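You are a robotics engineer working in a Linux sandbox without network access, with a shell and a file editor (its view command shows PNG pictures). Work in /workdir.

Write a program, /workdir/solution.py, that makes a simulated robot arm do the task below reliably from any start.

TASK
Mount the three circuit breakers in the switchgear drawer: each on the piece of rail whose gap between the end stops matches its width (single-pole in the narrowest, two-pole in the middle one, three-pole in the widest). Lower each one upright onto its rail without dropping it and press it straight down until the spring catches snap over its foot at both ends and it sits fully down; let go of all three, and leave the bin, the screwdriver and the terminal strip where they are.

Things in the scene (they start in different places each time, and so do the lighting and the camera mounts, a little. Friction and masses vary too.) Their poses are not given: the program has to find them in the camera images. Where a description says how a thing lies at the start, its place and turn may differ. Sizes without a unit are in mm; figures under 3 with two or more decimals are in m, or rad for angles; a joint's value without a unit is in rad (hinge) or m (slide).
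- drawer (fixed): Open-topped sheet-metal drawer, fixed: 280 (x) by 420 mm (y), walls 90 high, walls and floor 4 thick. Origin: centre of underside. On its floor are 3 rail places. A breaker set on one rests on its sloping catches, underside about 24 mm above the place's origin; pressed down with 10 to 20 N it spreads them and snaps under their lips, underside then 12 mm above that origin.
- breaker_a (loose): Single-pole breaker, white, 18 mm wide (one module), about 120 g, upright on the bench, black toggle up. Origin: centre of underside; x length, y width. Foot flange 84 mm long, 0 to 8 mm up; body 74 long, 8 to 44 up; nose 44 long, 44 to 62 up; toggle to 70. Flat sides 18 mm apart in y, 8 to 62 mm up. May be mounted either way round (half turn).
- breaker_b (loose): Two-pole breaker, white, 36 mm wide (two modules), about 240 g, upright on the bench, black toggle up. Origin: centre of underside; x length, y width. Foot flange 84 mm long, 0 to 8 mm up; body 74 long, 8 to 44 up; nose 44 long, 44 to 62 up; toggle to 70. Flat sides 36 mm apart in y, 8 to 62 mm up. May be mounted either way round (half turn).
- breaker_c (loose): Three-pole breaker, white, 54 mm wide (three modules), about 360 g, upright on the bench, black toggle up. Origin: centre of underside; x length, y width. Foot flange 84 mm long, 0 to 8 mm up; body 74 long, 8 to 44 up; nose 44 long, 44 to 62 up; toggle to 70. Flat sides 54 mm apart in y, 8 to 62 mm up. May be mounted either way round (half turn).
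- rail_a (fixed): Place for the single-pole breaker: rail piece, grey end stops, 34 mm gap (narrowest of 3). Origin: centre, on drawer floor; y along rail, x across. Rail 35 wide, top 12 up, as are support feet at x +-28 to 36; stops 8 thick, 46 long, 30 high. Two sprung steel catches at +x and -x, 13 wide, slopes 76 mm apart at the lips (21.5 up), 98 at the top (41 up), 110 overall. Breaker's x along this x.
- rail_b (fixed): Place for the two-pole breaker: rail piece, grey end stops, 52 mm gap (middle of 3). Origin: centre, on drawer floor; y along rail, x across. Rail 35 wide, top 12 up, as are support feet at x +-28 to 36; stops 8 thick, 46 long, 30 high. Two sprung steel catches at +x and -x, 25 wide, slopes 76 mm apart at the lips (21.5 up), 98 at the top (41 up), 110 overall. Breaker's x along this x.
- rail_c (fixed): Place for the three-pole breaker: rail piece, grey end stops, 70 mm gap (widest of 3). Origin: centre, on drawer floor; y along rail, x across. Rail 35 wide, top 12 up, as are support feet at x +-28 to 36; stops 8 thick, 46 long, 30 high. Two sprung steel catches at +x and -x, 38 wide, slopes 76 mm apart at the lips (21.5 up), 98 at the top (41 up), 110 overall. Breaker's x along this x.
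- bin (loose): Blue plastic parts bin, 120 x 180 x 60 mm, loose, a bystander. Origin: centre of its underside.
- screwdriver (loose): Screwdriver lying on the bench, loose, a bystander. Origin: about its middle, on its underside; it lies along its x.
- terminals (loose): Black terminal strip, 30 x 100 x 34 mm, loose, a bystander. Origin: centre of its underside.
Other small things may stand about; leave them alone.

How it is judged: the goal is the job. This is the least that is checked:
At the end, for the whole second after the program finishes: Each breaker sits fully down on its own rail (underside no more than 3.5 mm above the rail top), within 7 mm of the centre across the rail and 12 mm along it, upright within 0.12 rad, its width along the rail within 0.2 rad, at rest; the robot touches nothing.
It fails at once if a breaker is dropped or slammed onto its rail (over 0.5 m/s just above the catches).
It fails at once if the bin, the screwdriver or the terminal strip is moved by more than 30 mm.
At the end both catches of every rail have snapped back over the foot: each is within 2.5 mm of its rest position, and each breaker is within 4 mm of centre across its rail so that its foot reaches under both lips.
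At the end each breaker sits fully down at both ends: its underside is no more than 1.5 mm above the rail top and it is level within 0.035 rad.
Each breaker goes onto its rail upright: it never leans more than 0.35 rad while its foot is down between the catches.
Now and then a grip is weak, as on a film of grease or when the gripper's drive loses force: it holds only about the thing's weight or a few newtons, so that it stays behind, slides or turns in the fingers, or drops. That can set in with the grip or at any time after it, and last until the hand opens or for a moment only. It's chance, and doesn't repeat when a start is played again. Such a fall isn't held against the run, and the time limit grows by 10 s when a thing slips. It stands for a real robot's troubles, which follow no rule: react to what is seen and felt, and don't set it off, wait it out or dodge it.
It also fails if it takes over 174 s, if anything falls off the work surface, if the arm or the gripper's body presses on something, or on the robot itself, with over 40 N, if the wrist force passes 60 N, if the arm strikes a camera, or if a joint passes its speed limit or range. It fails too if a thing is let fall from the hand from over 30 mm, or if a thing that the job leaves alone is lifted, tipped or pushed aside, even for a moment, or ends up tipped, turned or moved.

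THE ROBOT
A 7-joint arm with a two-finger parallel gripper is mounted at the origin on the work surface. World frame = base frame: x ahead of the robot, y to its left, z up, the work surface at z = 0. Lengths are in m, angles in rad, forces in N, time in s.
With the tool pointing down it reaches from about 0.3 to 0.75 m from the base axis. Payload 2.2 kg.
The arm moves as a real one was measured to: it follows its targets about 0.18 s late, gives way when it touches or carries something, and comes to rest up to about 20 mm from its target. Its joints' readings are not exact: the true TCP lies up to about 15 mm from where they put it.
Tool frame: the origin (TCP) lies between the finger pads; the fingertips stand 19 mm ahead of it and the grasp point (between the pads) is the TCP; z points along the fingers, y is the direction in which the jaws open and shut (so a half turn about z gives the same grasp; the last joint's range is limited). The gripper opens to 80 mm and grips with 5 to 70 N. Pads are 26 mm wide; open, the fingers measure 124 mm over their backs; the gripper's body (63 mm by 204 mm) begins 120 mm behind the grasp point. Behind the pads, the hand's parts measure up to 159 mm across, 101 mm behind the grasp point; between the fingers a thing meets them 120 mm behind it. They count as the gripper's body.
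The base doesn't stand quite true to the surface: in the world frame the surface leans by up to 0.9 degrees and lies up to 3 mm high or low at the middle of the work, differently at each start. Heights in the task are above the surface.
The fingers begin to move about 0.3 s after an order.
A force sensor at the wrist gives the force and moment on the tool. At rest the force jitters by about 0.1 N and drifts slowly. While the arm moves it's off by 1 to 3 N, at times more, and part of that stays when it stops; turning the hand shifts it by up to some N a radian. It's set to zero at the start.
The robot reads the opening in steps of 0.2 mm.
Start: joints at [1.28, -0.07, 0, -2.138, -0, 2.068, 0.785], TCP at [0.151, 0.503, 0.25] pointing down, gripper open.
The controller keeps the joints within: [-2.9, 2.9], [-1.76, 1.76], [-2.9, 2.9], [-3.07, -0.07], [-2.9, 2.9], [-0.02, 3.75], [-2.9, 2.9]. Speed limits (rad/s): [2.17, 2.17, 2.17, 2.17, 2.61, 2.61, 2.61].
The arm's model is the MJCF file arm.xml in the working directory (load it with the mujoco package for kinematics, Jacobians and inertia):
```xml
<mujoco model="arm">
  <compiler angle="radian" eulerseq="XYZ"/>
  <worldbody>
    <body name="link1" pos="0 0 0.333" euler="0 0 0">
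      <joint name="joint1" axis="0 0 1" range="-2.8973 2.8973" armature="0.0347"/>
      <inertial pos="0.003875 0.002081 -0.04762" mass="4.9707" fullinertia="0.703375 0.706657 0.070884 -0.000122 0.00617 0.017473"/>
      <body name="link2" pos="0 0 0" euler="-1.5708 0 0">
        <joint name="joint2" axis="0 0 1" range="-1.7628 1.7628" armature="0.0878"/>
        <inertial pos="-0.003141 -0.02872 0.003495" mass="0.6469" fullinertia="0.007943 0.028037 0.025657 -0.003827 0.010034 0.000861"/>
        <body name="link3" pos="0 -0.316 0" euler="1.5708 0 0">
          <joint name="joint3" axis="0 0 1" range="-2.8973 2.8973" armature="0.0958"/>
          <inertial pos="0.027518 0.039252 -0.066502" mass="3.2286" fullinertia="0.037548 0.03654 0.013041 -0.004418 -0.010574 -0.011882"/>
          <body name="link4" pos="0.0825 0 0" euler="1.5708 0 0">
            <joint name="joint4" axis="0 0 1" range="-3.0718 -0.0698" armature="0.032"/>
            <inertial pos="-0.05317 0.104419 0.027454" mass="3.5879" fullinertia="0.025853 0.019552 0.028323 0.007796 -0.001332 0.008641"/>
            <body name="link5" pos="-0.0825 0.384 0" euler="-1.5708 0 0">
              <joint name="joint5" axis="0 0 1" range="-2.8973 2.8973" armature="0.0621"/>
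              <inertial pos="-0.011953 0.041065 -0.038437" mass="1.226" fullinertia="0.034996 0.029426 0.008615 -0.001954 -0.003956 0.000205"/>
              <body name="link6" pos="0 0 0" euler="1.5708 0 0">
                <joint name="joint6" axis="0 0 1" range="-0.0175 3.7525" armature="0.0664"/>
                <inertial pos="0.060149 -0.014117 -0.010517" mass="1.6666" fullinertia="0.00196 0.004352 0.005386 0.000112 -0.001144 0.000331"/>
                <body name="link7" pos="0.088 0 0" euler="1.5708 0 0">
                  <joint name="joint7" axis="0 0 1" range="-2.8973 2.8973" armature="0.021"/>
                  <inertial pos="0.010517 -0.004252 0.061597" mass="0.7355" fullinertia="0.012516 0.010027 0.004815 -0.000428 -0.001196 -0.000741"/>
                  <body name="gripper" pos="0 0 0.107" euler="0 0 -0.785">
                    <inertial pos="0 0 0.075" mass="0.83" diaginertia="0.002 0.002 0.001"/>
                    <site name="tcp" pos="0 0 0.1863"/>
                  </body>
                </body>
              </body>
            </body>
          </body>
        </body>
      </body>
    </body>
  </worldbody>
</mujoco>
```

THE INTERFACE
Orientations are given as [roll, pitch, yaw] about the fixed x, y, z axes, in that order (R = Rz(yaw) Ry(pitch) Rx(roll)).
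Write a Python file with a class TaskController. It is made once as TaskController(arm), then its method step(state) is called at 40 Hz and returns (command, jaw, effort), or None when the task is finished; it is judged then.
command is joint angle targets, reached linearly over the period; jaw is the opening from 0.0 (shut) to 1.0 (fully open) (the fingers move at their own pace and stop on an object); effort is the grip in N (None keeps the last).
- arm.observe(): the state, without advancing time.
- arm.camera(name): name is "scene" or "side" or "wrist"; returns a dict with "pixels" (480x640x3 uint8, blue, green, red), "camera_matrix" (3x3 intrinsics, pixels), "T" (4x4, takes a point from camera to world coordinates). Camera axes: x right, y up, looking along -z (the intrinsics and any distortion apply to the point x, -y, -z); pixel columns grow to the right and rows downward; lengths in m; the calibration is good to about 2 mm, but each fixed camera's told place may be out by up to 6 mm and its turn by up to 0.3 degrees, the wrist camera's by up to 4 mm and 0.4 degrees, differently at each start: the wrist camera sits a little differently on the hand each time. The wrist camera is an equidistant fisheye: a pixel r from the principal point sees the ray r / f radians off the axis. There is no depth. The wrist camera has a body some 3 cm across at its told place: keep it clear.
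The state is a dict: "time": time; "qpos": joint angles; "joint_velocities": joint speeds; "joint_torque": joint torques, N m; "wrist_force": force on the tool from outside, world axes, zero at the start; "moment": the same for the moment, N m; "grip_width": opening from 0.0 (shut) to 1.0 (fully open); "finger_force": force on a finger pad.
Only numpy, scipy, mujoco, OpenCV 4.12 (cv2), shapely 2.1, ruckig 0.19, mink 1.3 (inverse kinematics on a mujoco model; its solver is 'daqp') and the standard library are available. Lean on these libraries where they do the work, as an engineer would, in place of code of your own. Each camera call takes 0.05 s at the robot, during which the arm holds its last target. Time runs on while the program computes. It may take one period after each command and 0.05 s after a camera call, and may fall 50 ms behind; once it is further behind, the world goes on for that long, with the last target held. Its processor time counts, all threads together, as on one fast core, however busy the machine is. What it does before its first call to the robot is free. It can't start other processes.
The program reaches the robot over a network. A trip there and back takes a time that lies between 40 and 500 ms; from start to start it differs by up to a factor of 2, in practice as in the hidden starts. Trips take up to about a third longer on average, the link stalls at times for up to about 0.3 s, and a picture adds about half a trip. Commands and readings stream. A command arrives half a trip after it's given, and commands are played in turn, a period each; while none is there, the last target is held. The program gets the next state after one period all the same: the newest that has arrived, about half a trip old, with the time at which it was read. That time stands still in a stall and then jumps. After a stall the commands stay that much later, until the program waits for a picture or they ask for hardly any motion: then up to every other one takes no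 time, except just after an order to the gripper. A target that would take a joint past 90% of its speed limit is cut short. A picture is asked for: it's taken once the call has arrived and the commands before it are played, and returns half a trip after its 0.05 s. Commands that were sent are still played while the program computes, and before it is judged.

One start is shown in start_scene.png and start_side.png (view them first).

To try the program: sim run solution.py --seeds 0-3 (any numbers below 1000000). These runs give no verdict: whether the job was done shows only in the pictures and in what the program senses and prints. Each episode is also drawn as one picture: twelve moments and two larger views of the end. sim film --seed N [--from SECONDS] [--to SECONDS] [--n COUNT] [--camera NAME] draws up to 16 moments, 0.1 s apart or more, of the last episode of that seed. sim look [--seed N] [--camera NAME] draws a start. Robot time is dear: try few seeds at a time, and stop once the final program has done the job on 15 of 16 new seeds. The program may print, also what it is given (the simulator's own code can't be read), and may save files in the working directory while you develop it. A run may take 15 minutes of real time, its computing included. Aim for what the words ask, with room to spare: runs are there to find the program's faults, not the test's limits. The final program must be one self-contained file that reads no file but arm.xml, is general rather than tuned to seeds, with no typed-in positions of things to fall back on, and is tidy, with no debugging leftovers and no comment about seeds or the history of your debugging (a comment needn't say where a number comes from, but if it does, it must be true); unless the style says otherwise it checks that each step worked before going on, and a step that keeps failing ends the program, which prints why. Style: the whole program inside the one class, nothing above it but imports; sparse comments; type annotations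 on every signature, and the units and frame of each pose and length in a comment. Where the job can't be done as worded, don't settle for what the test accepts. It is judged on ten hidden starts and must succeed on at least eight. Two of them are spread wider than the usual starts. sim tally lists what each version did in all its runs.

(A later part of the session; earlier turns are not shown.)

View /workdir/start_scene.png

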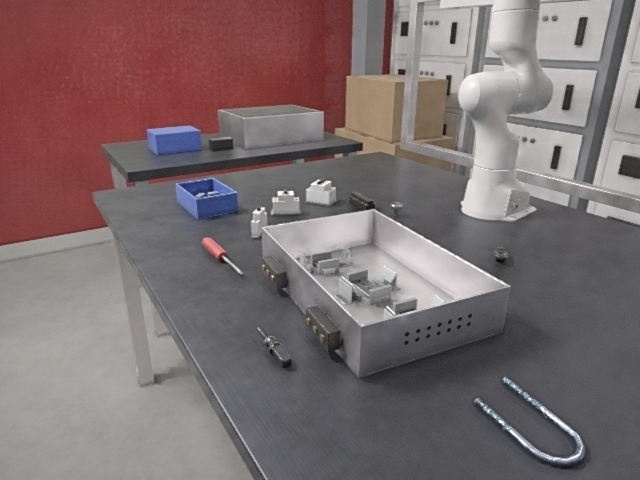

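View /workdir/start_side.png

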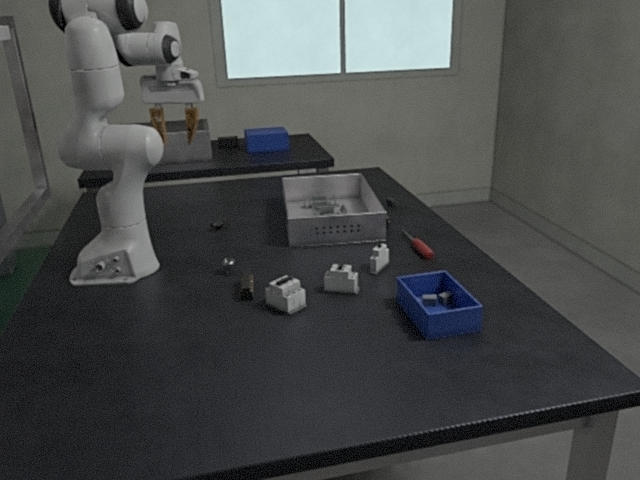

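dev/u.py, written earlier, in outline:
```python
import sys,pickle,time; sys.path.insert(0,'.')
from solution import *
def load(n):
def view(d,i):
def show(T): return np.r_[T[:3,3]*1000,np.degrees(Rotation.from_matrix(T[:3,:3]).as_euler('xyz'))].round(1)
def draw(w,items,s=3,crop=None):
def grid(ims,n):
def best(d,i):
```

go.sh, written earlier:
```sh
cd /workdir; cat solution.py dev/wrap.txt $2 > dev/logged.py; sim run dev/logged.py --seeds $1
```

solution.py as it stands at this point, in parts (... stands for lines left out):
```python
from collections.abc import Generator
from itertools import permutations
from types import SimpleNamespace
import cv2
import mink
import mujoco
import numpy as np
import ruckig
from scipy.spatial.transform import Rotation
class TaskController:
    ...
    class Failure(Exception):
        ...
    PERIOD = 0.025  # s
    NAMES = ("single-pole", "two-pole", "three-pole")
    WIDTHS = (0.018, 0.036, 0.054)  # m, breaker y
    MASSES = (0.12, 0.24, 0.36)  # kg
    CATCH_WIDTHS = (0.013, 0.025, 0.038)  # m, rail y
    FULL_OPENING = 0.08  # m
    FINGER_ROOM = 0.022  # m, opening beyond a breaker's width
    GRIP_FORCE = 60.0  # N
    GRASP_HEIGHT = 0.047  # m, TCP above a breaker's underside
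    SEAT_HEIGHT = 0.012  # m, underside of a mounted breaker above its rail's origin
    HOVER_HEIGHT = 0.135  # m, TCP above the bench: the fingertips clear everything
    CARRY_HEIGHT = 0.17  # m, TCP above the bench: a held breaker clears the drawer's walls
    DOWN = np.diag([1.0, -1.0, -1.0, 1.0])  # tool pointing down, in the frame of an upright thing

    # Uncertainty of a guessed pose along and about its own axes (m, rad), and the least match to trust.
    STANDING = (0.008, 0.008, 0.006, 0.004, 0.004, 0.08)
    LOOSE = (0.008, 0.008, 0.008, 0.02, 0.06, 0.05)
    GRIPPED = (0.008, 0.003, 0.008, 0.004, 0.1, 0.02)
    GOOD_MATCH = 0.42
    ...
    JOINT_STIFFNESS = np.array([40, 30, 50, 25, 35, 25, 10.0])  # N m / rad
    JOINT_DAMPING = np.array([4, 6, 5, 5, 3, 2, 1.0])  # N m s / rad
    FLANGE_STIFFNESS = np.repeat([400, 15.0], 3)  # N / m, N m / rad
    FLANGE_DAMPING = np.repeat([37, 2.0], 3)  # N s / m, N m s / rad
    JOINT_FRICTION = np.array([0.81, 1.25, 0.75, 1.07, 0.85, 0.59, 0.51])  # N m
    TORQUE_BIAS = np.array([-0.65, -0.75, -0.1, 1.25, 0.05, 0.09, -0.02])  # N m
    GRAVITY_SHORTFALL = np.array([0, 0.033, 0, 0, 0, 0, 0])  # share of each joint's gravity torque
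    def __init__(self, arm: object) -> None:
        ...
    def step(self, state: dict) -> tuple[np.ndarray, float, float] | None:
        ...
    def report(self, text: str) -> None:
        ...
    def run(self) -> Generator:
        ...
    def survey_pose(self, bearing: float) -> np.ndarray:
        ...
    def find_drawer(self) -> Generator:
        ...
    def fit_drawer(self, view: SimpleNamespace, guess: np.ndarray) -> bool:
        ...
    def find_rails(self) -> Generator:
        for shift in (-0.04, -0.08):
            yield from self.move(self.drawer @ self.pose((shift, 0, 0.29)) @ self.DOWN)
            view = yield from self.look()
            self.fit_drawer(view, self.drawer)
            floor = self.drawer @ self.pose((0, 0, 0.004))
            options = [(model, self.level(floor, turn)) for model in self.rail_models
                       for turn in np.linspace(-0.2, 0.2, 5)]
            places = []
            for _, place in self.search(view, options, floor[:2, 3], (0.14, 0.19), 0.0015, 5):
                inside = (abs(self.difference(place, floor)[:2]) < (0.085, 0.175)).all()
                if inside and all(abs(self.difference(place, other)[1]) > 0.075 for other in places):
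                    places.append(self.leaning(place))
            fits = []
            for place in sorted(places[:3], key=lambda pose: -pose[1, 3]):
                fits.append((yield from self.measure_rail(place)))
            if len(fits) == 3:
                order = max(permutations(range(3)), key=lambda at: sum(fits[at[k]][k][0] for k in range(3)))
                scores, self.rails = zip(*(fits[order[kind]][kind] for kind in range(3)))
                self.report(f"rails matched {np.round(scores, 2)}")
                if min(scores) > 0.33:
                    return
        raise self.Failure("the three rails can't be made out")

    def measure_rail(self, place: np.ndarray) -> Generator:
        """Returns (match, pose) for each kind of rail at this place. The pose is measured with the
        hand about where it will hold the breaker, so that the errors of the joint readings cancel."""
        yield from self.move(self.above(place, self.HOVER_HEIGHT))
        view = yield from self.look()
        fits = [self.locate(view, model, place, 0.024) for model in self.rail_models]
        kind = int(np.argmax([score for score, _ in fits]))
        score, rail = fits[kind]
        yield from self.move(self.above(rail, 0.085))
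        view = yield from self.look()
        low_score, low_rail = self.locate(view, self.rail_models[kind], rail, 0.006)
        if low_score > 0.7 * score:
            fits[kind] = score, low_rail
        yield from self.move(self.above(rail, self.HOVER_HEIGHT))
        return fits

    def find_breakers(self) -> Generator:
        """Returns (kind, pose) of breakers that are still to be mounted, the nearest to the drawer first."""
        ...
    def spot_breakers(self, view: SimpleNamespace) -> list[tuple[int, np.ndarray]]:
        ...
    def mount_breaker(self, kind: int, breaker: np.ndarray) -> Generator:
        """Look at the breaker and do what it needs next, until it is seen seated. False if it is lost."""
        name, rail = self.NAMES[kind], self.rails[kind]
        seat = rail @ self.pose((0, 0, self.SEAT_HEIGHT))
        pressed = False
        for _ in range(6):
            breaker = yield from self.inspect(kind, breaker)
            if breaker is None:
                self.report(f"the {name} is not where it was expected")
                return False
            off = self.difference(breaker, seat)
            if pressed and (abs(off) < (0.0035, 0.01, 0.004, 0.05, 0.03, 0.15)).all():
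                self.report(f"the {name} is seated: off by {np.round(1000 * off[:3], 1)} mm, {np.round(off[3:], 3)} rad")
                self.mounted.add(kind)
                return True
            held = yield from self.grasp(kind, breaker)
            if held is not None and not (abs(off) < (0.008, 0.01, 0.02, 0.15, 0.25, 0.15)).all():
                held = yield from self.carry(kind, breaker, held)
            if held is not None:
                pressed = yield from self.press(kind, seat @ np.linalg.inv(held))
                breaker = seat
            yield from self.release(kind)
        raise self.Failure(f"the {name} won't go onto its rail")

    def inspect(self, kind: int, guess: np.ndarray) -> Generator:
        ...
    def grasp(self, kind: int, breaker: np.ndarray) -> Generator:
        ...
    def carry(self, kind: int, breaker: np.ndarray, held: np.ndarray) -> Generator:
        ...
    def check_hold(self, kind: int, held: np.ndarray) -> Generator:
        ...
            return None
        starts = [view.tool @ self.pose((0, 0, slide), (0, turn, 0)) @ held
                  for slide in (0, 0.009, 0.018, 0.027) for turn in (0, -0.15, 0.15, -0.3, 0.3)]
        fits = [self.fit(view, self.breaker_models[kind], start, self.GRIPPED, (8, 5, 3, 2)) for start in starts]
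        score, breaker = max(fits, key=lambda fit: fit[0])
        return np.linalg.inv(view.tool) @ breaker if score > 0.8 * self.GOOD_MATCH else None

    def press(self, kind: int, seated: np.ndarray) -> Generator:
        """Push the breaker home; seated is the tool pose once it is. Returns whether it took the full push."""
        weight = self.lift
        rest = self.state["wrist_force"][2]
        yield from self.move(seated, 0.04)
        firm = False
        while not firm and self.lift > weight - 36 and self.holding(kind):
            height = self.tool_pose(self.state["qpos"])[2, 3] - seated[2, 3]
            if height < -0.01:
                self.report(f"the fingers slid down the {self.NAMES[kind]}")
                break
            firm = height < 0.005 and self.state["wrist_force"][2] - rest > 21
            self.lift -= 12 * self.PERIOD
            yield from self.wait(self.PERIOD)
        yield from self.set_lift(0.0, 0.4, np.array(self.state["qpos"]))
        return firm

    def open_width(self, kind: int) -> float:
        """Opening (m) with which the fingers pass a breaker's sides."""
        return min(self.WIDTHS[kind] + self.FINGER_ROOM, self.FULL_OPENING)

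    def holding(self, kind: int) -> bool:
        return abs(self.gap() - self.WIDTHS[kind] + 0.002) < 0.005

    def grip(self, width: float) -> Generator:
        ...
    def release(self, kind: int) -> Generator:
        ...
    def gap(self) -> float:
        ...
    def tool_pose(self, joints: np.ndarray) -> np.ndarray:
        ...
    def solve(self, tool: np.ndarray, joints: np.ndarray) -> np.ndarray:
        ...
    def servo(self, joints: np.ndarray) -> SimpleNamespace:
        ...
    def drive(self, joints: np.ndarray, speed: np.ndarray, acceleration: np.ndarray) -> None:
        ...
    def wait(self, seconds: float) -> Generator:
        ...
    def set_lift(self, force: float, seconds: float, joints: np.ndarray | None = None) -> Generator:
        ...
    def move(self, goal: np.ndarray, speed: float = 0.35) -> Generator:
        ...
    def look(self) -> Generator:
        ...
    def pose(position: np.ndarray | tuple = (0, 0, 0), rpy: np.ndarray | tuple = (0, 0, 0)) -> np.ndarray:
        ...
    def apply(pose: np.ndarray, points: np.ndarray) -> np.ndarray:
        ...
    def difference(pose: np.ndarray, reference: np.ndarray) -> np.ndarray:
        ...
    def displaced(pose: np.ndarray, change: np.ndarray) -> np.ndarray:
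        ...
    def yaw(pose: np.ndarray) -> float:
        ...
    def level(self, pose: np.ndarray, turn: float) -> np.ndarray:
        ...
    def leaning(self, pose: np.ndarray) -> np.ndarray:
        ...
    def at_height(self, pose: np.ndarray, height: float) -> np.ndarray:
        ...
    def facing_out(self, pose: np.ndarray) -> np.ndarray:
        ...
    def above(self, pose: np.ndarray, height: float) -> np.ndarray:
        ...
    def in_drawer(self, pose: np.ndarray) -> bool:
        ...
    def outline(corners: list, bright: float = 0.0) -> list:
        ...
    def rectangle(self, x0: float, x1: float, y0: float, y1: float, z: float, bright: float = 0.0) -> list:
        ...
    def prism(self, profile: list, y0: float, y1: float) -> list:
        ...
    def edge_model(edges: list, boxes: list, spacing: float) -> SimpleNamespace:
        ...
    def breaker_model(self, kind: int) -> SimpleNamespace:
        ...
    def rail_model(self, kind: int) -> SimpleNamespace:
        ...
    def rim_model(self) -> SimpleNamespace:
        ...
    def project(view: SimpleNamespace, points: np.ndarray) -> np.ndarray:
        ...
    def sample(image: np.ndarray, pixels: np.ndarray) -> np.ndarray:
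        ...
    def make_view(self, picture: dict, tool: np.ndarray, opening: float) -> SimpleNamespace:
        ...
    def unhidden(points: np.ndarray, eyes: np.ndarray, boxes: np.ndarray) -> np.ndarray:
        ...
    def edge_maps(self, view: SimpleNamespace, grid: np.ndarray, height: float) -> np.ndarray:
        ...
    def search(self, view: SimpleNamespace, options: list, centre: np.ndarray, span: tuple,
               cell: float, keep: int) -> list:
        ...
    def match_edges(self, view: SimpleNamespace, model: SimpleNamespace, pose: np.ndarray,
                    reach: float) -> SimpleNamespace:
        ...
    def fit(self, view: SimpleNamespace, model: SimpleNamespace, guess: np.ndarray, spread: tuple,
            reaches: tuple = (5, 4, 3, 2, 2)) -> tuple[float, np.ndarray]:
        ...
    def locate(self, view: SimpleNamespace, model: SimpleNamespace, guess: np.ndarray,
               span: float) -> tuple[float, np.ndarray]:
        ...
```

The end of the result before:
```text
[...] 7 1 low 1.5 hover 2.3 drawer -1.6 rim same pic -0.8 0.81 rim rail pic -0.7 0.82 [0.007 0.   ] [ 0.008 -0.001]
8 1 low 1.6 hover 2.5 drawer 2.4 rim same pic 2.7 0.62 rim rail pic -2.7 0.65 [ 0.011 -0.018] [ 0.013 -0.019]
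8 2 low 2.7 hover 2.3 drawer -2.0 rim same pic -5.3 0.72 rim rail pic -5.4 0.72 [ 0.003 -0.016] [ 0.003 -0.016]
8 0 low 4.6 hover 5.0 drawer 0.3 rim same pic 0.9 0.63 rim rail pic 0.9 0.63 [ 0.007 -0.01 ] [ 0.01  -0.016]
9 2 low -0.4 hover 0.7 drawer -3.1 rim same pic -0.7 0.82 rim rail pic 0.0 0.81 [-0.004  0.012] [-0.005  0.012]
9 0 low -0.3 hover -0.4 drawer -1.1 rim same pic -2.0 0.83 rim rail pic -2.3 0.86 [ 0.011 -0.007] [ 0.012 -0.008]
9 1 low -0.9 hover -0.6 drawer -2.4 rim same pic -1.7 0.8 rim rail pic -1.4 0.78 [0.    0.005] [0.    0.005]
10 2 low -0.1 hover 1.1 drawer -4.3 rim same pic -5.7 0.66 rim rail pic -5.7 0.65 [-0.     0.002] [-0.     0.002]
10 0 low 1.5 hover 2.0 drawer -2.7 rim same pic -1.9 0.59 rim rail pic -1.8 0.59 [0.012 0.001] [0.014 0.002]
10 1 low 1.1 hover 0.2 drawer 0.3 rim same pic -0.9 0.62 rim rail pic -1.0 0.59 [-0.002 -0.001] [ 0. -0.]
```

```bash
cd /workdir; python - <<'EOF'
import sys; sys.path.insert(0,'dev')
from u import *
for n in range(5,11):
  d=load(n);D=d['drawer']
  P=[]
  for t,i,txt in d['text']:
    if 'seated' in txt: P.append(max([f for f in d['fits'] if f[0]==i],key=lambda f:f[3])[4][:3,2])
  print(n,np.mean(P,0)[:2].round(3),[f[4][:2,2].round(3) for f in d['fits'] if f[1]=='D'])
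  L=d['log'];ff=np.array([l[0]['finger_force'] for l in L]);o=np.array([l[3] for l in L]);t=np.array([l[0]['time'] for l in L])
  closed=np.convolve(o==0,np.ones(60),'full')[:len(o)]>=60
  print('   low finger force',np.unique(t[closed&(ff<55)].round(0)))
d=load(8);trace(d,121.8,125,3)
grid([draw(view(d,i),[(MOD['D'],[f[4] for f in d['fits'] if f[0]==i][0])],1.5) for i in (0,1)]+[draw(view(d,8),[(MOD[f[1]],f[4]) for f in d['fits'] if f[0]==8 and f[3]>.42],1.5)]+[draw(view(load(9),8),[],1.5)],2)
EOF
```

View /workdir/m.png

```text
5 [-0.018 -0.011] [array([-0.008, -0.003]), array([-0.023, -0.   ])]
   low finger force []
6 [-0.011  0.006] [array([-0.009,  0.009]), array([-0.011,  0.008])]
   low finger force []
7 [-0.028 -0.006] [array([-0.019,  0.003]), array([-0.029,  0.002])]
   low finger force []
8 [-0.023 -0.001] [array([ 0.   , -0.001]), array([-0.004,  0.005])]
   low finger force [ 29.  30. 122. 123. 124.]
9 [-0.018 -0.001] [array([-0.014,  0.009]), array([-0.02 ,  0.002])]
   low finger force []
10 [-0.009  0.002] [array([-0.007,  0.007]), array([-0.01 ,  0.006])]
   low finger force [49. 50. 51. 52. 53. 54. 55. 56. 57. 58. 74.]
121.87 [439.7 161.7  69.3 179.8  -0.3 -11.5] ref [438.4 161.9  69. ] [-1.7 -0.3  1. ] [ 0.12  0.19 -0.02] 0.0 15.2 60.0
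121.94 [439.7 161.7  69.3 179.8  -0.3 -11.5] ref [438.4 161.9  69. ] [-1.7 -0.2  1. ] [ 0.07  0.19 -0.02] 0.0 15.2 60.0
122.02 [439.7 161.7  69.3 179.8  -0.3 -11.5] ref [438.4 161.9  69. ] [-1.   0.1  0.2] [ 0.22  0.04 -0.04] 0.0 17.4 7.8
122.09 [439.7 161.7  69.3 179.8  -0.3 -11.5] ref [438.6 162.3  68.6] [-1.   0.2  0. ] [ 0.2   0.05 -0.01] 0.0 17.8 3.5
122.17 [439.7 161.7  69.3 179.8  -0.3 -11.5] ref [439.  163.3  67.7] [-1.2 -0.1  0.2] [ 0.2   0.07 -0.  ] 0.0 17.8 3.3
122.24 [439.7 161.7  69.3 179.8  -0.3 -11.5] ref [439.4 164.3  66.8] [-1.1  0.2  0. ] [ 0.19  0.04 -0.01] 0.0 17.8 3.3
122.32 [439.7 161.7  69.3 179.8  -0.3 -11.5] ref [439.6 164.9  66.3] [-1.2  0.1 -0. ] [ 0.19  0.04 -0.02] 0.0 17.8 3.3
122.39 [439.7 161.7  69.3 179.8  -0.3 -11.5] ref [439.6 165.   66.2] [-1.2  0.   0.2] [ 0.2   0.07 -0.02] 0.0 17.8 3.3
122.47 [439.7 161.7  69.2 179.8  -0.3 -11.5] ref [439.6 165.   66.2] [-0.7 -0.1  0.4] [ 0.2  -0.05 -0.02] -0.9 17.8 3.3
122.54 [439.8 162.   68.7 179.6  -0.2 -11.5] ref [439.6 165.   66.2] [-1.2 -0.8  0.6] [-0.04  0.04 -0.  ] -1.8 17.8 3.3
122.62 [439.9 162.7  68.  179.3   0.2 -11.4] ref [439.6 165.   66.2] [-0.8 -0.5  0.9] [-0.05  0.05 -0.02] -2.7 17.8 3.3
122.69 [440.3 163.6  67.4 179.    0.6 -11.3] ref [439.6 165.   66.2] [-0.6 -0.8  0.8] [-0.01  0.01 -0.01] -3.6 17.8 3.3
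122.77 [440.6 164.3  67.3 178.8   0.8 -11.3] ref [439.6 165.   66.2] [-1.1 -0.3  0.3] [-0.02  0.03 -0.01] -4.5 17.8 3.3
122.84 [440.6 164.5  67.2 178.8   0.8 -11.3] ref [439.6 165.   66.2] [-1.2 -0.9  0.5] [-0.    0.01 -0.02] -5.4 17.8 3.3
122.92 [440.5 164.6  67.  178.8   0.8 -11.3] ref [439.6 165.   66.2] [-0.8 -0.5  0.2] [ 0.02 -0.05 -0.01] -6.3 17.8 3.3
122.99 [440.2 164.5  66.4 178.8   0.9 -11.3] ref [439.6 165.   66.2] [-1.1 -0.3  0.3] [ 0.17 -0.1  -0.  ] -7.2 17.8 3.3
123.07 [439.7 164.6  65.5 178.7   1.  -11.3] ref [439.6 165.   66.2] [-1.1  0.   0.7] [ 0.25 -0.11 -0.01] -8.1 17.8 3.3
123.14 [439.  164.7  64.2 178.6   1.1 -11.2] ref [439.6 165.   66.2] [-0.6  0.3  0.4] [ 0.25 -0.1  -0.03] -9.0 17.8 3.3
123.22 [438.1 164.7  62.7 178.5   1.2 -11.2] ref [439.6 165.   66.2] [-1.1  0.1  0.2] [ 0.27 -0.12 -0.03] -9.9 17.8 3.3
123.29 [437.2 164.5  61.2 178.4   1.4 -11.2] ref [439.6 165.   66.2] [-0.4 -0.1  0.7] [ 0.27 -0.11 -0.03] -10.8 17.8 3.3
123.37 [436.3 164.2  59.6 178.3   1.6 -11.2] ref [439.6 165.   66.2] [-0.1 -0.1  0.2] [ 0.26 -0.09 -0.01] -11.7 17.8 3.3
123.44 [435.5 163.9  58.1 178.2   1.7 -11.2] ref [439.6 165.   66.2] [-0.5  0.2  1. ] [ 0.25 -0.1  -0.01] -12.6 17.8 3.3
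123.52 [434.7 163.5  56.6 178.1   1.9 -11.2] ref [439.6 165.   66.2] [-0.7  0.3  0.6] [ 0.27 -0.11 -0.02] -13.5 17.8 3.3
123.59 [433.9 163.2  55.2 178.    2.  -11.2] ref [438.7 164.7  64.3] [-1.2  0.   0.9] [ 0.27 -0.14 -0.02] -11.0 17.8 3.3
123.67 [433.1 162.9  53.8 177.9   2.2 -11.2] ref [437.7 164.4  62.4] [-0.1 -0.2  0.2] [ 0.34 -0.15 -0.02] -8.4 17.8 3.6
123.74 [432.5 162.9  52.6 177.9   2.3 -11.2] ref [436.7 164.1  60.5] [0.2 0.9 0.7] [ 0.59 -0.19 -0.04] -5.9 17.8 3.9
123.82 [432.  163.3  51.8 177.8   2.4 -11.2] ref [435.7 163.8  58.6] [-0.4  0.9  0.8] [ 0.57 -0.2  -0.03] -3.4 17.8 3.7
123.88 [431.6 163.6  51.2 177.8   2.4 -11.2] ref [434.8 163.5  56.8] [0.  0.9 0.8] [ 0.66 -0.24 -0.04] -0.8 17.8 3.7
123.97 [431.1 164.   50.4 177.7   2.5 -11.2] ref [434.4 163.5  56.1] [-0.4  1.6  0.7] [ 0.76 -0.25 -0.05] 0.0 17.8 3.7
124.04 [430.9 164.4  49.9 177.7   2.6 -11.2] ref [434.4 163.5  56.1] [-0.5  1.1  1.1] [ 0.62 -0.15 -0.05] 0.0 17.8 3.0
124.12 [431.2 164.7  50.  177.7   2.5 -11.2] ref [434.4 163.5  56.1] [-0.6  0.6  0.5] [ 0.47 -0.07 -0.04] 0.0 17.8 2.8
124.19 [431.6 164.8  50.3 177.7   2.5 -11.2] ref [434.4 163.5  56.1] [-1.   0.1  0.4] [ 0.27 -0.04 -0.02] 0.0 17.8 2.8
124.27 [432.3 165.1  50.7 177.8   2.4 -11.2] ref [434.4 163.5  56.1] [-1.5 -0.4 -0.3] [ 0.07 -0.01 -0.02] 0.0 17.8 3.1
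124.34 [433.2 165.4  51.2 177.8   2.4 -11.2] ref [434.4 163.5  56.1] [-1.1 -0.2 -0.7] [ 0.07  0.01 -0.  ] 0.0 17.8 3.3
124.42 [434.2 165.8  52.  177.9   2.3 -11.2] ref [434.4 163.5  56.1] [-1.1 -0.7 -1.1] [ 0.05 -0.02 -0.02] 0.0 17.8 3.3
124.49 [434.9 166.1  52.6 177.9   2.3 -11.2] ref [434.4 163.5  56.1] [-1.  -0.8 -0.1] [-0.01  0.01 -0.02] 0.0 17.8 3.3
124.57 [435.2 166.2  52.8 177.9   2.3 -11.2] ref [434.4 163.5  56.1] [-1.2 -1.  -0.2] [-0.01 -0.   -0.02] 0.0 17.8 3.3
124.64 [435.2 166.2  52.9 177.9   2.3 -11.2] ref [434.4 163.5  56.1] [-1.2 -0.9 -0.4] [ 0.02  0.   -0.01] 0.0 17.8 3.3
124.72 [435.3 166.2  52.9 177.9   2.3 -11.2] ref [434.4 163.5  56.1] [-1.3 -0.8 -0.2] [ 0.08 -0.04 -0.02] 0.0 18.8 0.0
124.79 [435.5 166.3  53.  177.9   2.2 -11.2] ref [434.4 163.5  56.1] [-1.2 -0.3 -0.3] [ 0.29 -0.08 -0.02] 0.0 24.5 0.2
124.87 [435.7 167.3  53.4 177.9   2.2 -11.1] ref [434.4 163.5  56.1] [ 0.8  0.6 -5.5] [ 0.48 -0.7  -0.01] 0.0 31.6 12.8
124.94 [435.6 166.4  53.2 177.8   2.2 -11.1] ref [434.4 163.5  56.2] [-1.9 -6.2  1.8] [-1.43  0.11  0.12] 0.0 37.2 35.3
```

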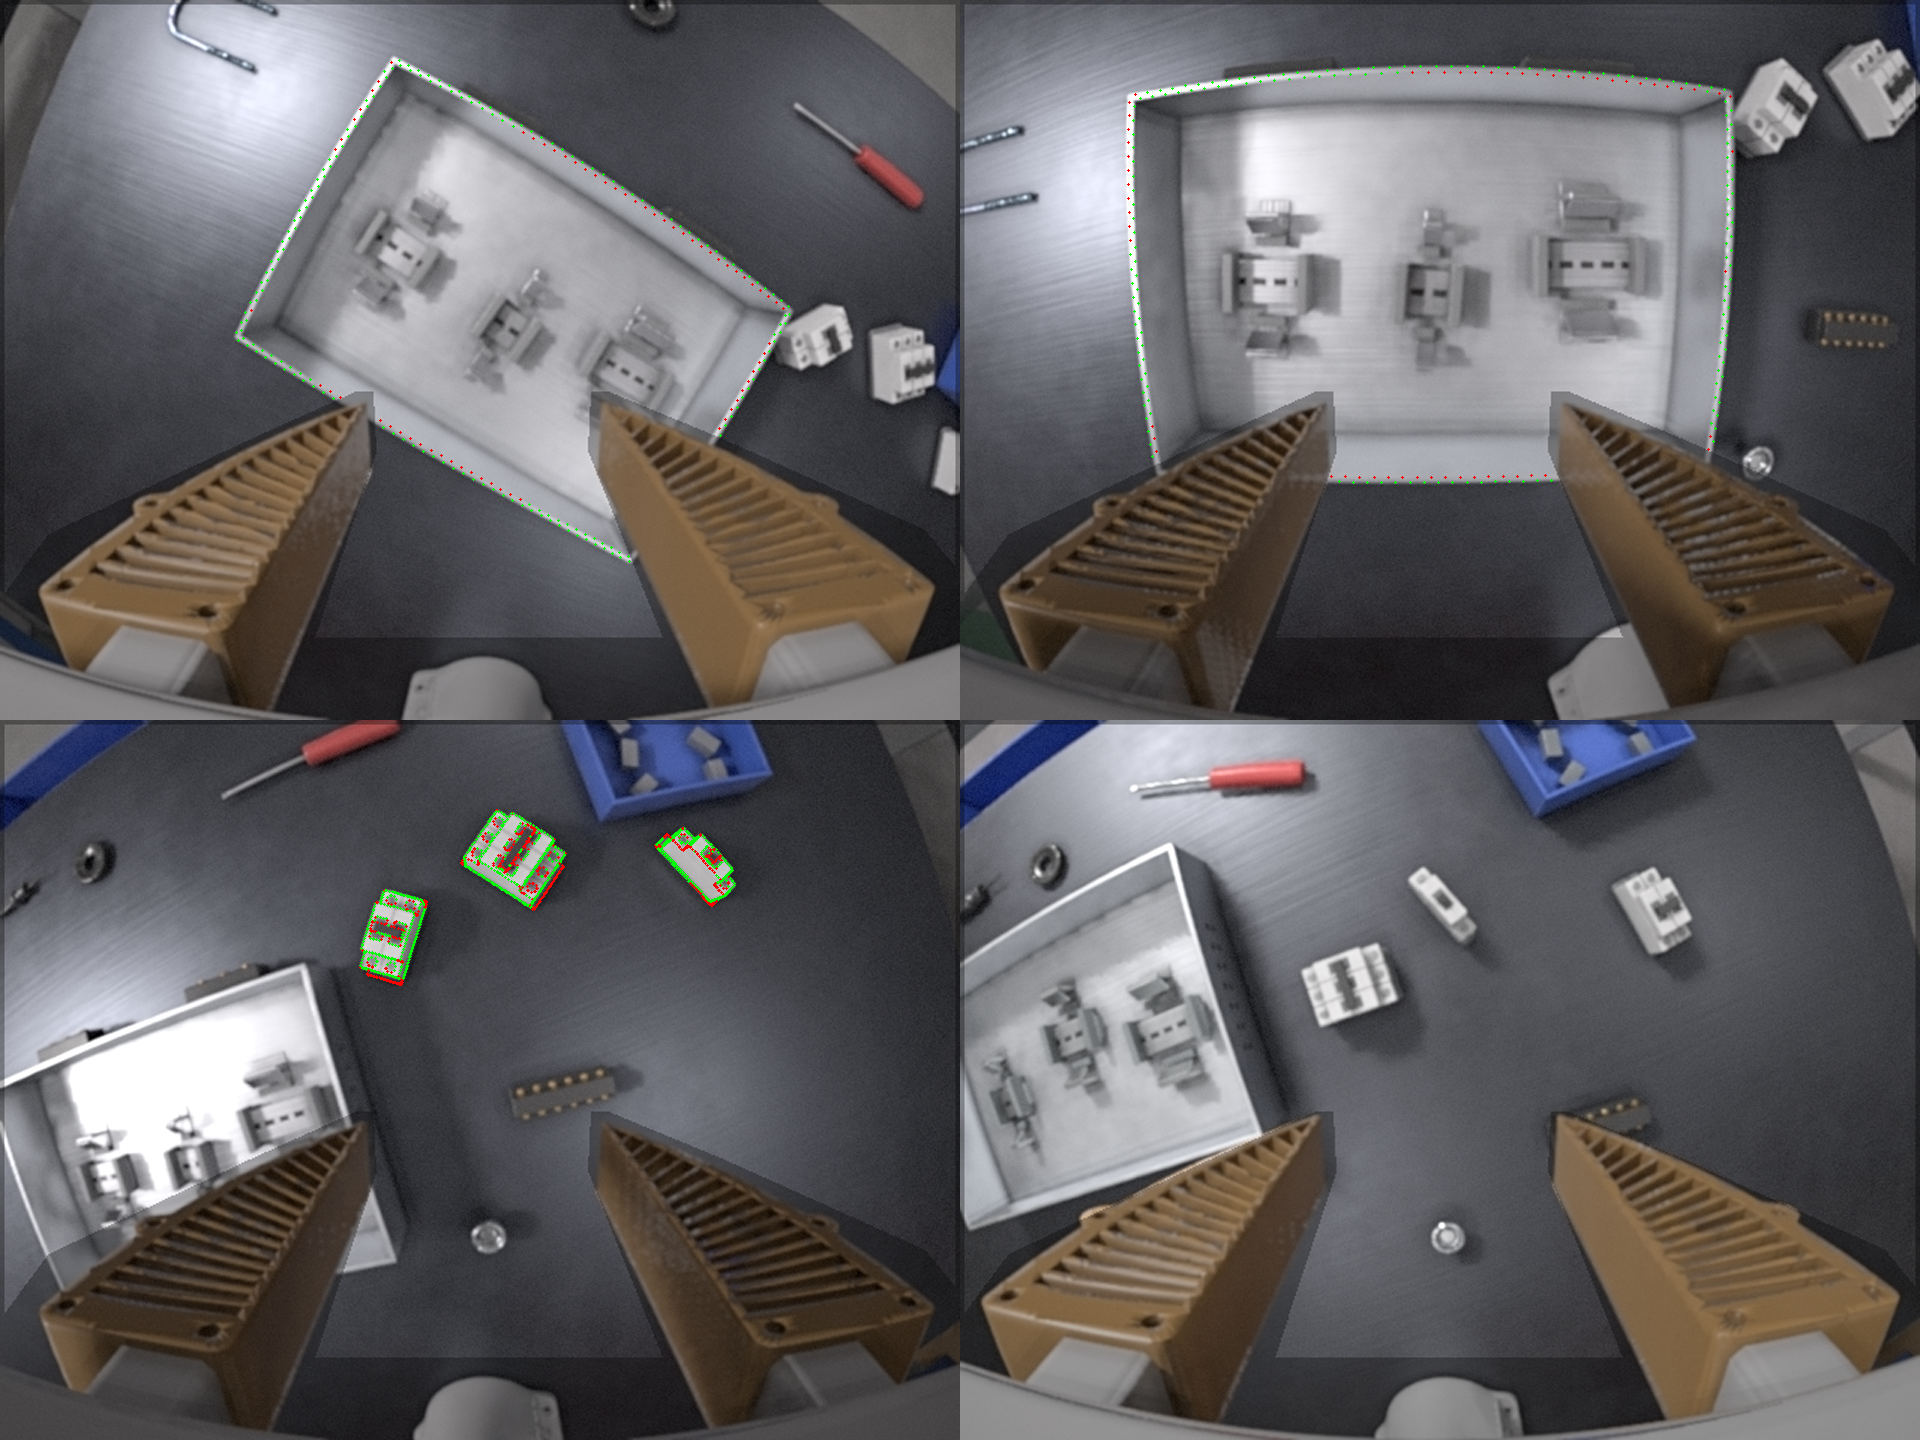

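```bash
cd /workdir; python - <<'EOF'
import sys; sys.path.insert(0,'dev')
from u import *
def tr(d,a,b,k):
    for st,q,u,o,l in d['log'][::k]:
        if a<=st['time']<=b:
            print(f"{st['time']:.2f}",show(c.tool_pose(st['qpos']))[:3],st['wrist_force'].round(1),f"{l:.1f} {st['grip_width']*80:.1f} {st['finger_force']:.1f}")
d=load(8);tr(d,28,31.5,6)
def hand(d,r):
  for i in r:
    f=max([f for f in d['fits'] if f[0]==i],key=lambda f:f[3]);print(i,round(d['views'][i]['state']['time'],1),f[1],round(f[3],2),show(c.DOWN@np.linalg.inv(d['views'][i]['tool'])@f[4]))
hand(d,range(10,13))
d=load(10);tr(d,47.5,60,12);hand(d,range(15,23));tr(d,73,75.5,5)
for n in range(5,11):
  d=load(n);L=d['log'];t=np.array([l[0]['time'] for l in L]);lift=np.array([l[4] for l in L]);F=np.array([l[0]['wrist_force'][2] for l in L]);z=np.array([c.tool_pose(l[0]['qpos'])[2,3] for l in L])
  for i in range(1,len(L)-1):
    if lift[i]<-3 and lift[i]<lift[i-1] and lift[i]<=lift[i+1]: print(n,round(t[i],1),round(lift[i],1),F[i+5:i+15].mean().round(1),F[i-80:i+20].max().round(1),(z[i-60:i+20:8]*1000).round(1))
EOF
```

```text
28.12 [ 563.5 -143.7   52.3] [-1.7 -0.1  1. ] 2.4 33.6 60.0
28.27 [ 563.5 -143.7   52.3] [-1.8  0.1  1. ] 2.4 33.6 60.0
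28.42 [ 563.5 -143.7   52.3] [-2.3  0.1  1.5] 2.4 33.6 60.0
28.57 [ 563.6 -143.7   53.1] [-1.  -0.4 -3.3] 2.4 33.6 60.0
28.72 [ 562.9 -143.6   61. ] [ 0.4 -0.5 -2.4] 2.4 33.6 60.0
29.52 [ 563.2 -143.7   71.5] [-1.3 -0.2 -2.1] 2.4 34.6 21.3
29.68 [ 563.1 -143.7   71.5] [-1.4 -0.2 -2.5] 2.4 33.0 60.0
29.82 [ 563.1 -143.7   71.5] [-1.3 -0.1 -2.6] 2.4 33.0 60.0
29.98 [ 563.2 -143.7   72.2] [-1.8 -0.9 -2.9] 2.4 33.0 60.0
30.12 [ 563.1 -143.7   80.4] [-1.3 -1.  -3.9] 2.4 33.0 60.0
30.27 [ 563.2 -143.5  103.1] [-1.5 -0.9 -2.5] 2.4 33.0 60.0
30.43 [ 563.2 -143.2  133.5] [-1.3 -0.5 -2.4] 2.4 33.0 60.0
30.57 [ 563.  -143.   159.9] [-1.  -0.8 -2.4] 2.4 33.0 60.0
30.73 [ 562.7 -142.8  176.4] [-1.6 -0.3 -1.2] 2.4 33.0 60.0
30.88 [ 562.5 -142.8  179.5] [-1.3 -0.2 -2.2] 2.4 33.0 60.0
31.02 [ 562.5 -142.4  179.5] [-1.6 -1.1 -2.7] 2.4 33.0 60.0
31.18 [ 561.  -136.2  179.2] [-1.2 -2.4 -2.7] 2.4 33.0 60.0
31.32 [ 556.3 -114.5  178.8] [-0.  -4.2 -1.7] 2.4 33.0 60.0
31.47 [548.6 -78.3 178.7] [-1.3 -2.  -2.9] 2.4 33.0 60.0
10 26.8 B 0.64 [ -2.    2.9 -48.7   0.2  -0.3   0.1]
11 29.3 B 0.6 [ -2.1  -0.1 -48.5   0.2  -0.3  -0.1]
12 34.0 B 0.58 [ -2.6   0.1 -51.8   0.2   0.3  -0.3]
47.80 [ 561.  -290.4   59.1] [-0.6 -3.6 -0.1] 0.0 39.9 0.0
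48.10 [ 561.  -290.4   59.1] [-0.7 -3.5 -0. ] 0.0 39.9 0.0
48.40 [ 561.  -290.4   59.1] [-0.7 -3.6  0. ] 0.0 39.9 0.0
48.70 [ 561.2 -290.4   59.1] [-1.2 -3.3  1.1] 0.0 15.6 60.0
49.00 [ 561.2 -290.4   59.1] [-0.8 -3.5  0.1] 1.2 15.6 42.6
49.30 [ 561.2 -290.4   59.1] [-0.7 -3.6  0.3] 1.2 15.6 42.6
49.60 [ 561.1 -290.4   61.4] [-0.8 -4.2 -1.8] 1.2 15.6 42.6
50.58 [ 560.8 -290.3   78.4] [-0.9 -3.4 -1.4] 1.2 15.6 42.6
50.88 [ 560.8 -290.3   78.4] [-0.9 -3.5 -1.3] 1.2 15.6 42.6
51.18 [ 560.7 -290.2   92.4] [-1.2 -2.9 -2.5] 1.2 15.6 42.6
51.48 [ 560.3 -290.   149.4] [-0.5 -1.9 -1.4] 1.2 15.6 42.6
51.78 [ 559.5 -289.6  186.4] [ 0.1 -3.3 -0.2] 1.2 15.6 42.6
52.08 [ 559.6 -288.9  188. ] [-0.6 -3.2 -0.6] 1.2 15.6 42.6
52.38 [ 560.1 -257.1  187.4] [-1.7 -4.6 -1.4] 1.2 15.6 42.6
52.68 [ 562.8 -164.2  187. ] [-3.2 -2.1  1.8] 1.2 15.6 42.6
52.98 [564.4 -59.4 185.9] [ 2.7 -2.9 -1.3] 1.2 15.6 42.6
53.28 [565.1  44.8 185.5] [ 0.4 -2.4  2.5] 1.2 15.6 42.6
53.58 [568.1 145.3 184.2] [-0.5 -1.6  2.3] 1.2 15.6 42.6
53.88 [569.1 213.4 183.7] [ 0.6 -1.2 -1.3] 1.2 15.6 42.6
54.18 [568.8 222.4 184. ] [ 1.1 -1.7 -1.2] 1.2 15.6 42.6
54.48 [569.6 222.1 170.4] [ 1.5 -1.9 -0.5] 1.2 15.6 42.6
55.47 [571.6 222.3 131.8] [ 0.9 -2.1 -0.9] 1.2 15.6 42.6
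55.77 [571.6 222.3 131.9] [ 1. -2. -1.] 1.2 15.6 42.6
56.07 [571.6 222.3 127.7] [ 0.3 -0.8 -0. ] 1.2 15.6 42.6
56.37 [571.9 222.2 109.8] [ 1.1 -1.9 -1. ] 1.2 15.6 42.6
56.67 [572.  222.2 107.7] [ 1.4 -1.7 -0.4] 1.2 15.6 42.6
56.97 [572.1 222.2  96.3] [ 1.5 -2.3 -0.9] 1.2 15.6 42.6
57.27 [573.1 222.4  87.7] [ 0.1 -2.2  3.5] -0.0 15.6 42.6
57.57 [573.5 222.5  85. ] [ 0.6 -2.4  3.6] -3.6 15.6 42.6
57.87 [573.5 222.5  82.1] [ 0.8 -2.1  4.7] -7.2 15.2 60.0
58.17 [572.5 222.   76.4] [ 2.5 -1.6 -0.9] -10.8 15.2 60.0
58.47 [572.4 221.6  72.1] [ 0.4 -1.5  7.5] -14.4 15.2 60.0
58.77 [572.2 221.6  71.9] [ 0.7 -1.2 11. ] -18.0 15.2 60.0
59.07 [572.1 221.5  71.8] [ 0.6 -1.1 14.2] -21.6 15.2 60.0
59.37 [572.  221.5  71.6] [ 0.6 -1.2 17.9] -25.2 15.2 60.0
59.67 [571.9 221.5  71.5] [ 0.6 -1.2 21.3] -26.7 15.2 60.0
59.97 [571.8 221.4  71.4] [ 0.8 -0.9 25. ] -5.3 15.2 60.0
15 47.7 A 0.64 [ -2.2   1.2 -48.2  -1.1  -0.1   0.3]
16 50.3 A 0.6 [ -2.2  -2.  -48.4  -0.9  -0.1   1.2]
17 55.3 A 0.48 [ -1.9  -2.  -49.2  -0.9  -0.7   1.4]
18 63.3 A 0.51 [   1.    -0.3 -122.1    0.8    0.2   -2. ]
19 66.8 B 0.63 [  -0.8    2.2 -139.8    0.4    1.8    1.2]
20 69.3 B 0.68 [  1.6   0.6 -49.3   0.1   2.    0.1]
21 71.9 B 0.61 [  1.7  -0.5 -49.3   0.1   1.9   0.4]
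22 77.7 B 0.45 [ -0.6  -0.8 -54.6   0.1   4.3   0.1]
73.12 [ 485.2 -417.3  160.3] [ 3.   0.2 -2. ] 2.4 32.8 60.0
73.24 [ 484.8 -417.1  178.9] [ 1.9 -0.8 -1.3] 2.4 32.8 60.0
73.37 [ 484.6 -417.   187.3] [ 0.6 -0.3 -1.5] 2.4 32.8 60.0
73.49 [ 484.4 -416.9  188.7] [ 0.9 -1.  -2.2] 2.4 32.8 60.0
73.62 [ 484.4 -416.8  188.7] [ 0.7 -0.8 -2.3] 2.4 32.8 60.0
73.74 [ 484.7 -414.2  188.6] [ 0.8 -1.9 -2. ] 2.4 32.8 60.0
73.87 [ 485.3 -402.8  188.2] [ 1.3 -2.3 -1.3] 2.4 32.8 60.0
73.98 [ 487.  -381.   188.2] [ 0.6 -3.7 -2.3] 2.4 32.8 60.0
74.12 [ 489.9 -343.5  188.3] [ 2.5 -2.  -3.2] 2.4 32.8 60.0
74.24 [ 493.1 -300.8  188.3] [ 0.4 -1.6 -3.4] 2.4 34.2 22.8
74.37 [ 495.7 -256.5  188. ] [ 3.1 -1.7 -2.4] 2.4 32.4 60.0
74.49 [ 497.9 -212.8  187.4] [ 3.5  0.1 -2.8] 2.4 32.4 60.0
74.62 [ 500.1 -169.4  186.9] [ 2.2 -1.2 -2.5] 2.4 32.4 60.0
74.74 [ 502.3 -126.1  186.4] [ 1.2 -1.2 -2.6] 2.4 32.4 60.0
74.87 [504.5 -82.7 186. ] [ 2.   0.4 -4.6] 2.4 32.4 60.0
74.99 [506.9 -39.4 185.5] [ 1.7 -0.6  0.1] 2.4 32.4 60.0
75.12 [508.6   4.  185.5] [ 0.5  1.8 -0.8] 2.4 32.4 60.0
75.24 [511.3  47.5 185.4] [ 1.5 -0.3 -2.7] 2.4 32.4 60.0
75.37 [514.5  91.  184.7] [-0.6 -1.5 -0.9] 2.4 32.4 60.0
75.49 [517.4 134.6 184. ] [ 1.6 -2.7 -3.6] 2.4 32.4 60.0
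5 33.1 -6.3 6.7 22.3 [102.   97.6  89.6  81.6  79.2  77.8  77.3  74.4  68.7  68.6]
5 50.4 -7.8 8.5 43.8 [102.5  97.2  89.1  82.   80.6  79.5  78.7  75.5  69.5  69.4]
5 70.0 -20.8 20.3 21.3 [82.6 76.8 74.4 74.3 74.2 74.1 74.  73.9 73.8 73.7]
6 33.0 -8.1 7.8 35.4 [103.4  96.9  88.8  81.2  79.   78.3  77.5  74.2  68.6  68.6]
6 50.3 -5.2 4.9 27.6 [101.9  97.3  89.3  81.4  79.5  78.3  77.6  74.9  68.6  68.6]
6 68.7 -6.0 6.4 35.1 [101.8  98.1  90.1  82.3  80.6  78.9  78.4  75.3  69.3  69.3]
7 36.3 -6.4 5.3 37.5 [100.4  96.8  88.8  80.7  77.4  75.4  75.1  72.3  66.9  66.8]
7 56.4 -24.0 22.9 25.3 [78.1 73.3 69.1 69.  68.9 68.8 68.8 68.7 68.6 68.5]
7 76.6 -8.4 7.4 41.9 [101.6  95.3  87.2  80.8  79.4  78.7  77.7  74.4  68.6  68.5]
8 38.1 -24.9 22.7 25.2 [79.9 75.1 75.1 74.9 74.8 74.7 74.6 74.5 74.4 74.3]
8 58.3 -21.7 19.9 22.4 [73.3 69.  68.9 68.8 68.7 68.7 68.6 68.5 68.4 68.4]
8 77.5 -7.2 7.1 38.0 [101.1 100.5  94.9  86.9  81.3  79.2  77.5  74.8  69.7  69.6]
8 86.9 -26.1 25.3 27.7 [69.9 69.8 69.7 69.6 69.5 69.4 69.4 69.3 69.2 69.2]
8 96.2 -25.5 25.0 27.2 [70.2 70.1 70.  69.9 69.8 69.8 69.7 69.6 69.5 69.5]
8 105.7 -25.5 24.9 27.5 [69.6 69.5 69.4 69.3 69.2 69.1 69.1 69.  68.9 68.8]
8 115.1 -25.2 24.5 26.8 [69.6 69.5 69.4 69.3 69.2 69.1 69.  69.  68.9 68.8]
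8 123.5 -13.5 0.7 1.3 [69.3 69.3 69.3 68.  67.2 66.1 62.7 58.6 54.7 51.8]
9 35.6 -7.0 5.1 37.5 [107.3 100.9  92.4  85.7  84.5  84.   82.6  79.1  73.6  73.5]
9 55.0 -24.0 23.1 24.7 [85.9 81.5 76.8 76.7 76.6 76.5 76.4 76.3 76.2 76.1]
9 76.0 -24.6 22.0 23.9 [84.9 79.1 76.3 76.2 76.1 76.  75.9 75.8 75.7 75.7]
10 38.8 -23.2 20.5 23.4 [82.8 74.8 74.8 74.8 74.7 74.6 74.5 74.5 74.4 74.3]
10 59.6 -28.5 23.9 26.7 [77.9 72.2 72.1 72.  71.9 71.8 71.7 71.6 71.5 71.4]
10 80.3 -8.4 6.8 32.2 [116.  111.7 103.7  96.1  94.6  93.1  92.5  89.4  83.4  83.3]
```

```bash
cd /workdir; python - <<'EOF'
s=open('solution.py').read()
a=s.index('    def press('); b=s.index('    def open_width')
s=s[:a]+'''    def press(self, kind: int, seated: np.ndarray) -> Generator:
        """Push the breaker home; seated is the tool pose once it is. Returns whether it took the full push."""
        rest = self.state["wrist_force"][2]
        yield from self.move(seated, 0.04)
        firm, slid = 0, False
        while firm < 4 and not slid and self.lift > -self.MOST_PUSH:
            self.lift -= 12 * self.PERIOD
            yield from self.wait(self.PERIOD)
            firm = firm + 1 if self.state["wrist_force"][2] - rest > self.FULL_PUSH else 0
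            slid = self.difference(self.tool_pose(self.state["qpos"]), seated)[2] > 0.009
        if slid:
            self.report(f"the fingers slid down the {self.NAMES[kind]}")
            yield from self.set_lift(0.0, 0.1)
            yield from self.look()
        else:
            yield from self.set_lift(0.0, 0.4, np.array(self.state["qpos"]))
        return firm >= 4 and not slid

'''+s[b:]
s=s.replace('''    GRASP_HEIGHT =''','''    FULL_PUSH = 22.0  # N, felt at the wrist: more than the catches need
    MOST_PUSH = 34.0  # N, asked of the arm
    GRASP_HEIGHT =''',1)
s=s.replace('''        if low_score > 0.7 * score:
            fits[kind] = score, low_rail
''','''        if low_score > 0.7 * score:
            rail = low_rail
        # Its distance follows only loosely from its size, so it is averaged with the floor's.
        ray = rail[:3, 3] - view.camera[:3, 3]
        above_floor = self.difference(rail, self.drawer)[2] - self.FLOOR_HEIGHT
        fits[kind] = score, self.pose(-0.5 * above_floor * ray / ray[2]) @ rail
''')
s=s.replace("self.pose((0, 0, 0.004))","self.pose((0, 0, self.FLOOR_HEIGHT))").replace("    SEAT_HEIGHT =","    FLOOR_HEIGHT = 0.004  # m, drawer floor above the bench\n    SEAT_HEIGHT =",1)
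s=s.replace("(0.0035, 0.01, 0.004, 0.05, 0.03, 0.15)","(0.004, 0.01, 0.005, 0.05, 0.035, 0.15)")
open('solution.py','w').write(s)
EOF
cat > dev/drop.txt <<'EOF'

_B2 = TaskController
class TaskController(_B2):
    def run(s):
        s.joints = np.array(s.state["qpos"])
        s.mount = np.linalg.inv(s.tool_pose(s.joints)) @ s.arm.camera("wrist")["T"]
        yield from s.find_drawer()
        s.rails=[s.drawer@s.pose((0,y,0.004)) for y in (0,0.1,-0.1)]
        s._left=None
        rng=np.random.default_rng(int(abs(s.drawer[0,3])*1e6))
        for kind,b in (yield from s.find_breakers()):
            b=yield from s.inspect(kind,b)
            held=yield from s.grasp(kind,b)
            p=s.tool_pose(s.joints)
            yield from s.set_lift(9.81*s.MASSES[kind],0.1)
            s._left=int(rng.uniform(0.5,2.8)*40); s._k=kind; s.report(f'drop {kind} in {s._left/40}')
            for t in (p,s.above(s.rails[kind],0)): yield from s.move(s.at_height(t,s.CARRY_HEIGHT))
            yield from s.wait(0.8); s.lift=0; s.opening=0.08
            yield from s.wait(0.3)
        for br in (0.4,-0.4):
            yield from s.move(s.survey_pose(br)); yield from s.look()
    def step(s,st):
        if getattr(s,'_left',None) is not None:
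            s._left-=1
            if s._left==0: s.opening=s.WIDTHS[s._k]+0.002; s._left=None
        return super().step(st)
EOF
bash dev/go.sh 8-10 dev/drop.txt
```

```text
seed 8: ran (43.83 s, 1.18 s of it while the program computed)
  peaks (forces smoothed over 0.04 s; joint_speed as a share of its limit): {'wrist_N': 5.59, 'joint_speed': 0.5}
  printed:
      11.7 s  [3] drop 1 in 0.6
      22.5 s  [5] drop 0 in 1.975
      33.4 s  [7] drop 2 in 2.525
    saved 12
seed 9: ran (43.69 s, 1.16 s of it while the program computed)
  peaks (forces smoothed over 0.04 s; joint_speed as a share of its limit): {'wrist_N': 4.98, 'joint_speed': 0.37}
  printed:
      11.8 s  [3] drop 1 in 0.75
      22.5 s  [5] drop 0 in 1.4
      33.4 s  [7] drop 2 in 0.975
    saved 11
seed 10: ran (44.1 s, 1.07 s of it while the program computed)
  peaks (forces smoothed over 0.04 s; joint_speed as a share of its limit): {'wrist_N': 5.62, 'joint_speed': 0.51}
  printed:
      12.2 s  [3] drop 1 in 0.9
      22.9 s  [5] drop 0 in 1.1
      33.8 s  [7] drop 2 in 1.875
    saved 13
seed 8 drawn, picture: /workdir/pics/film_13_8.png
seed 9 drawn, picture: /workdir/pics/film_13_9.png
seed 10 drawn, picture: /workdir/pics/film_13_10.png
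3 run
```

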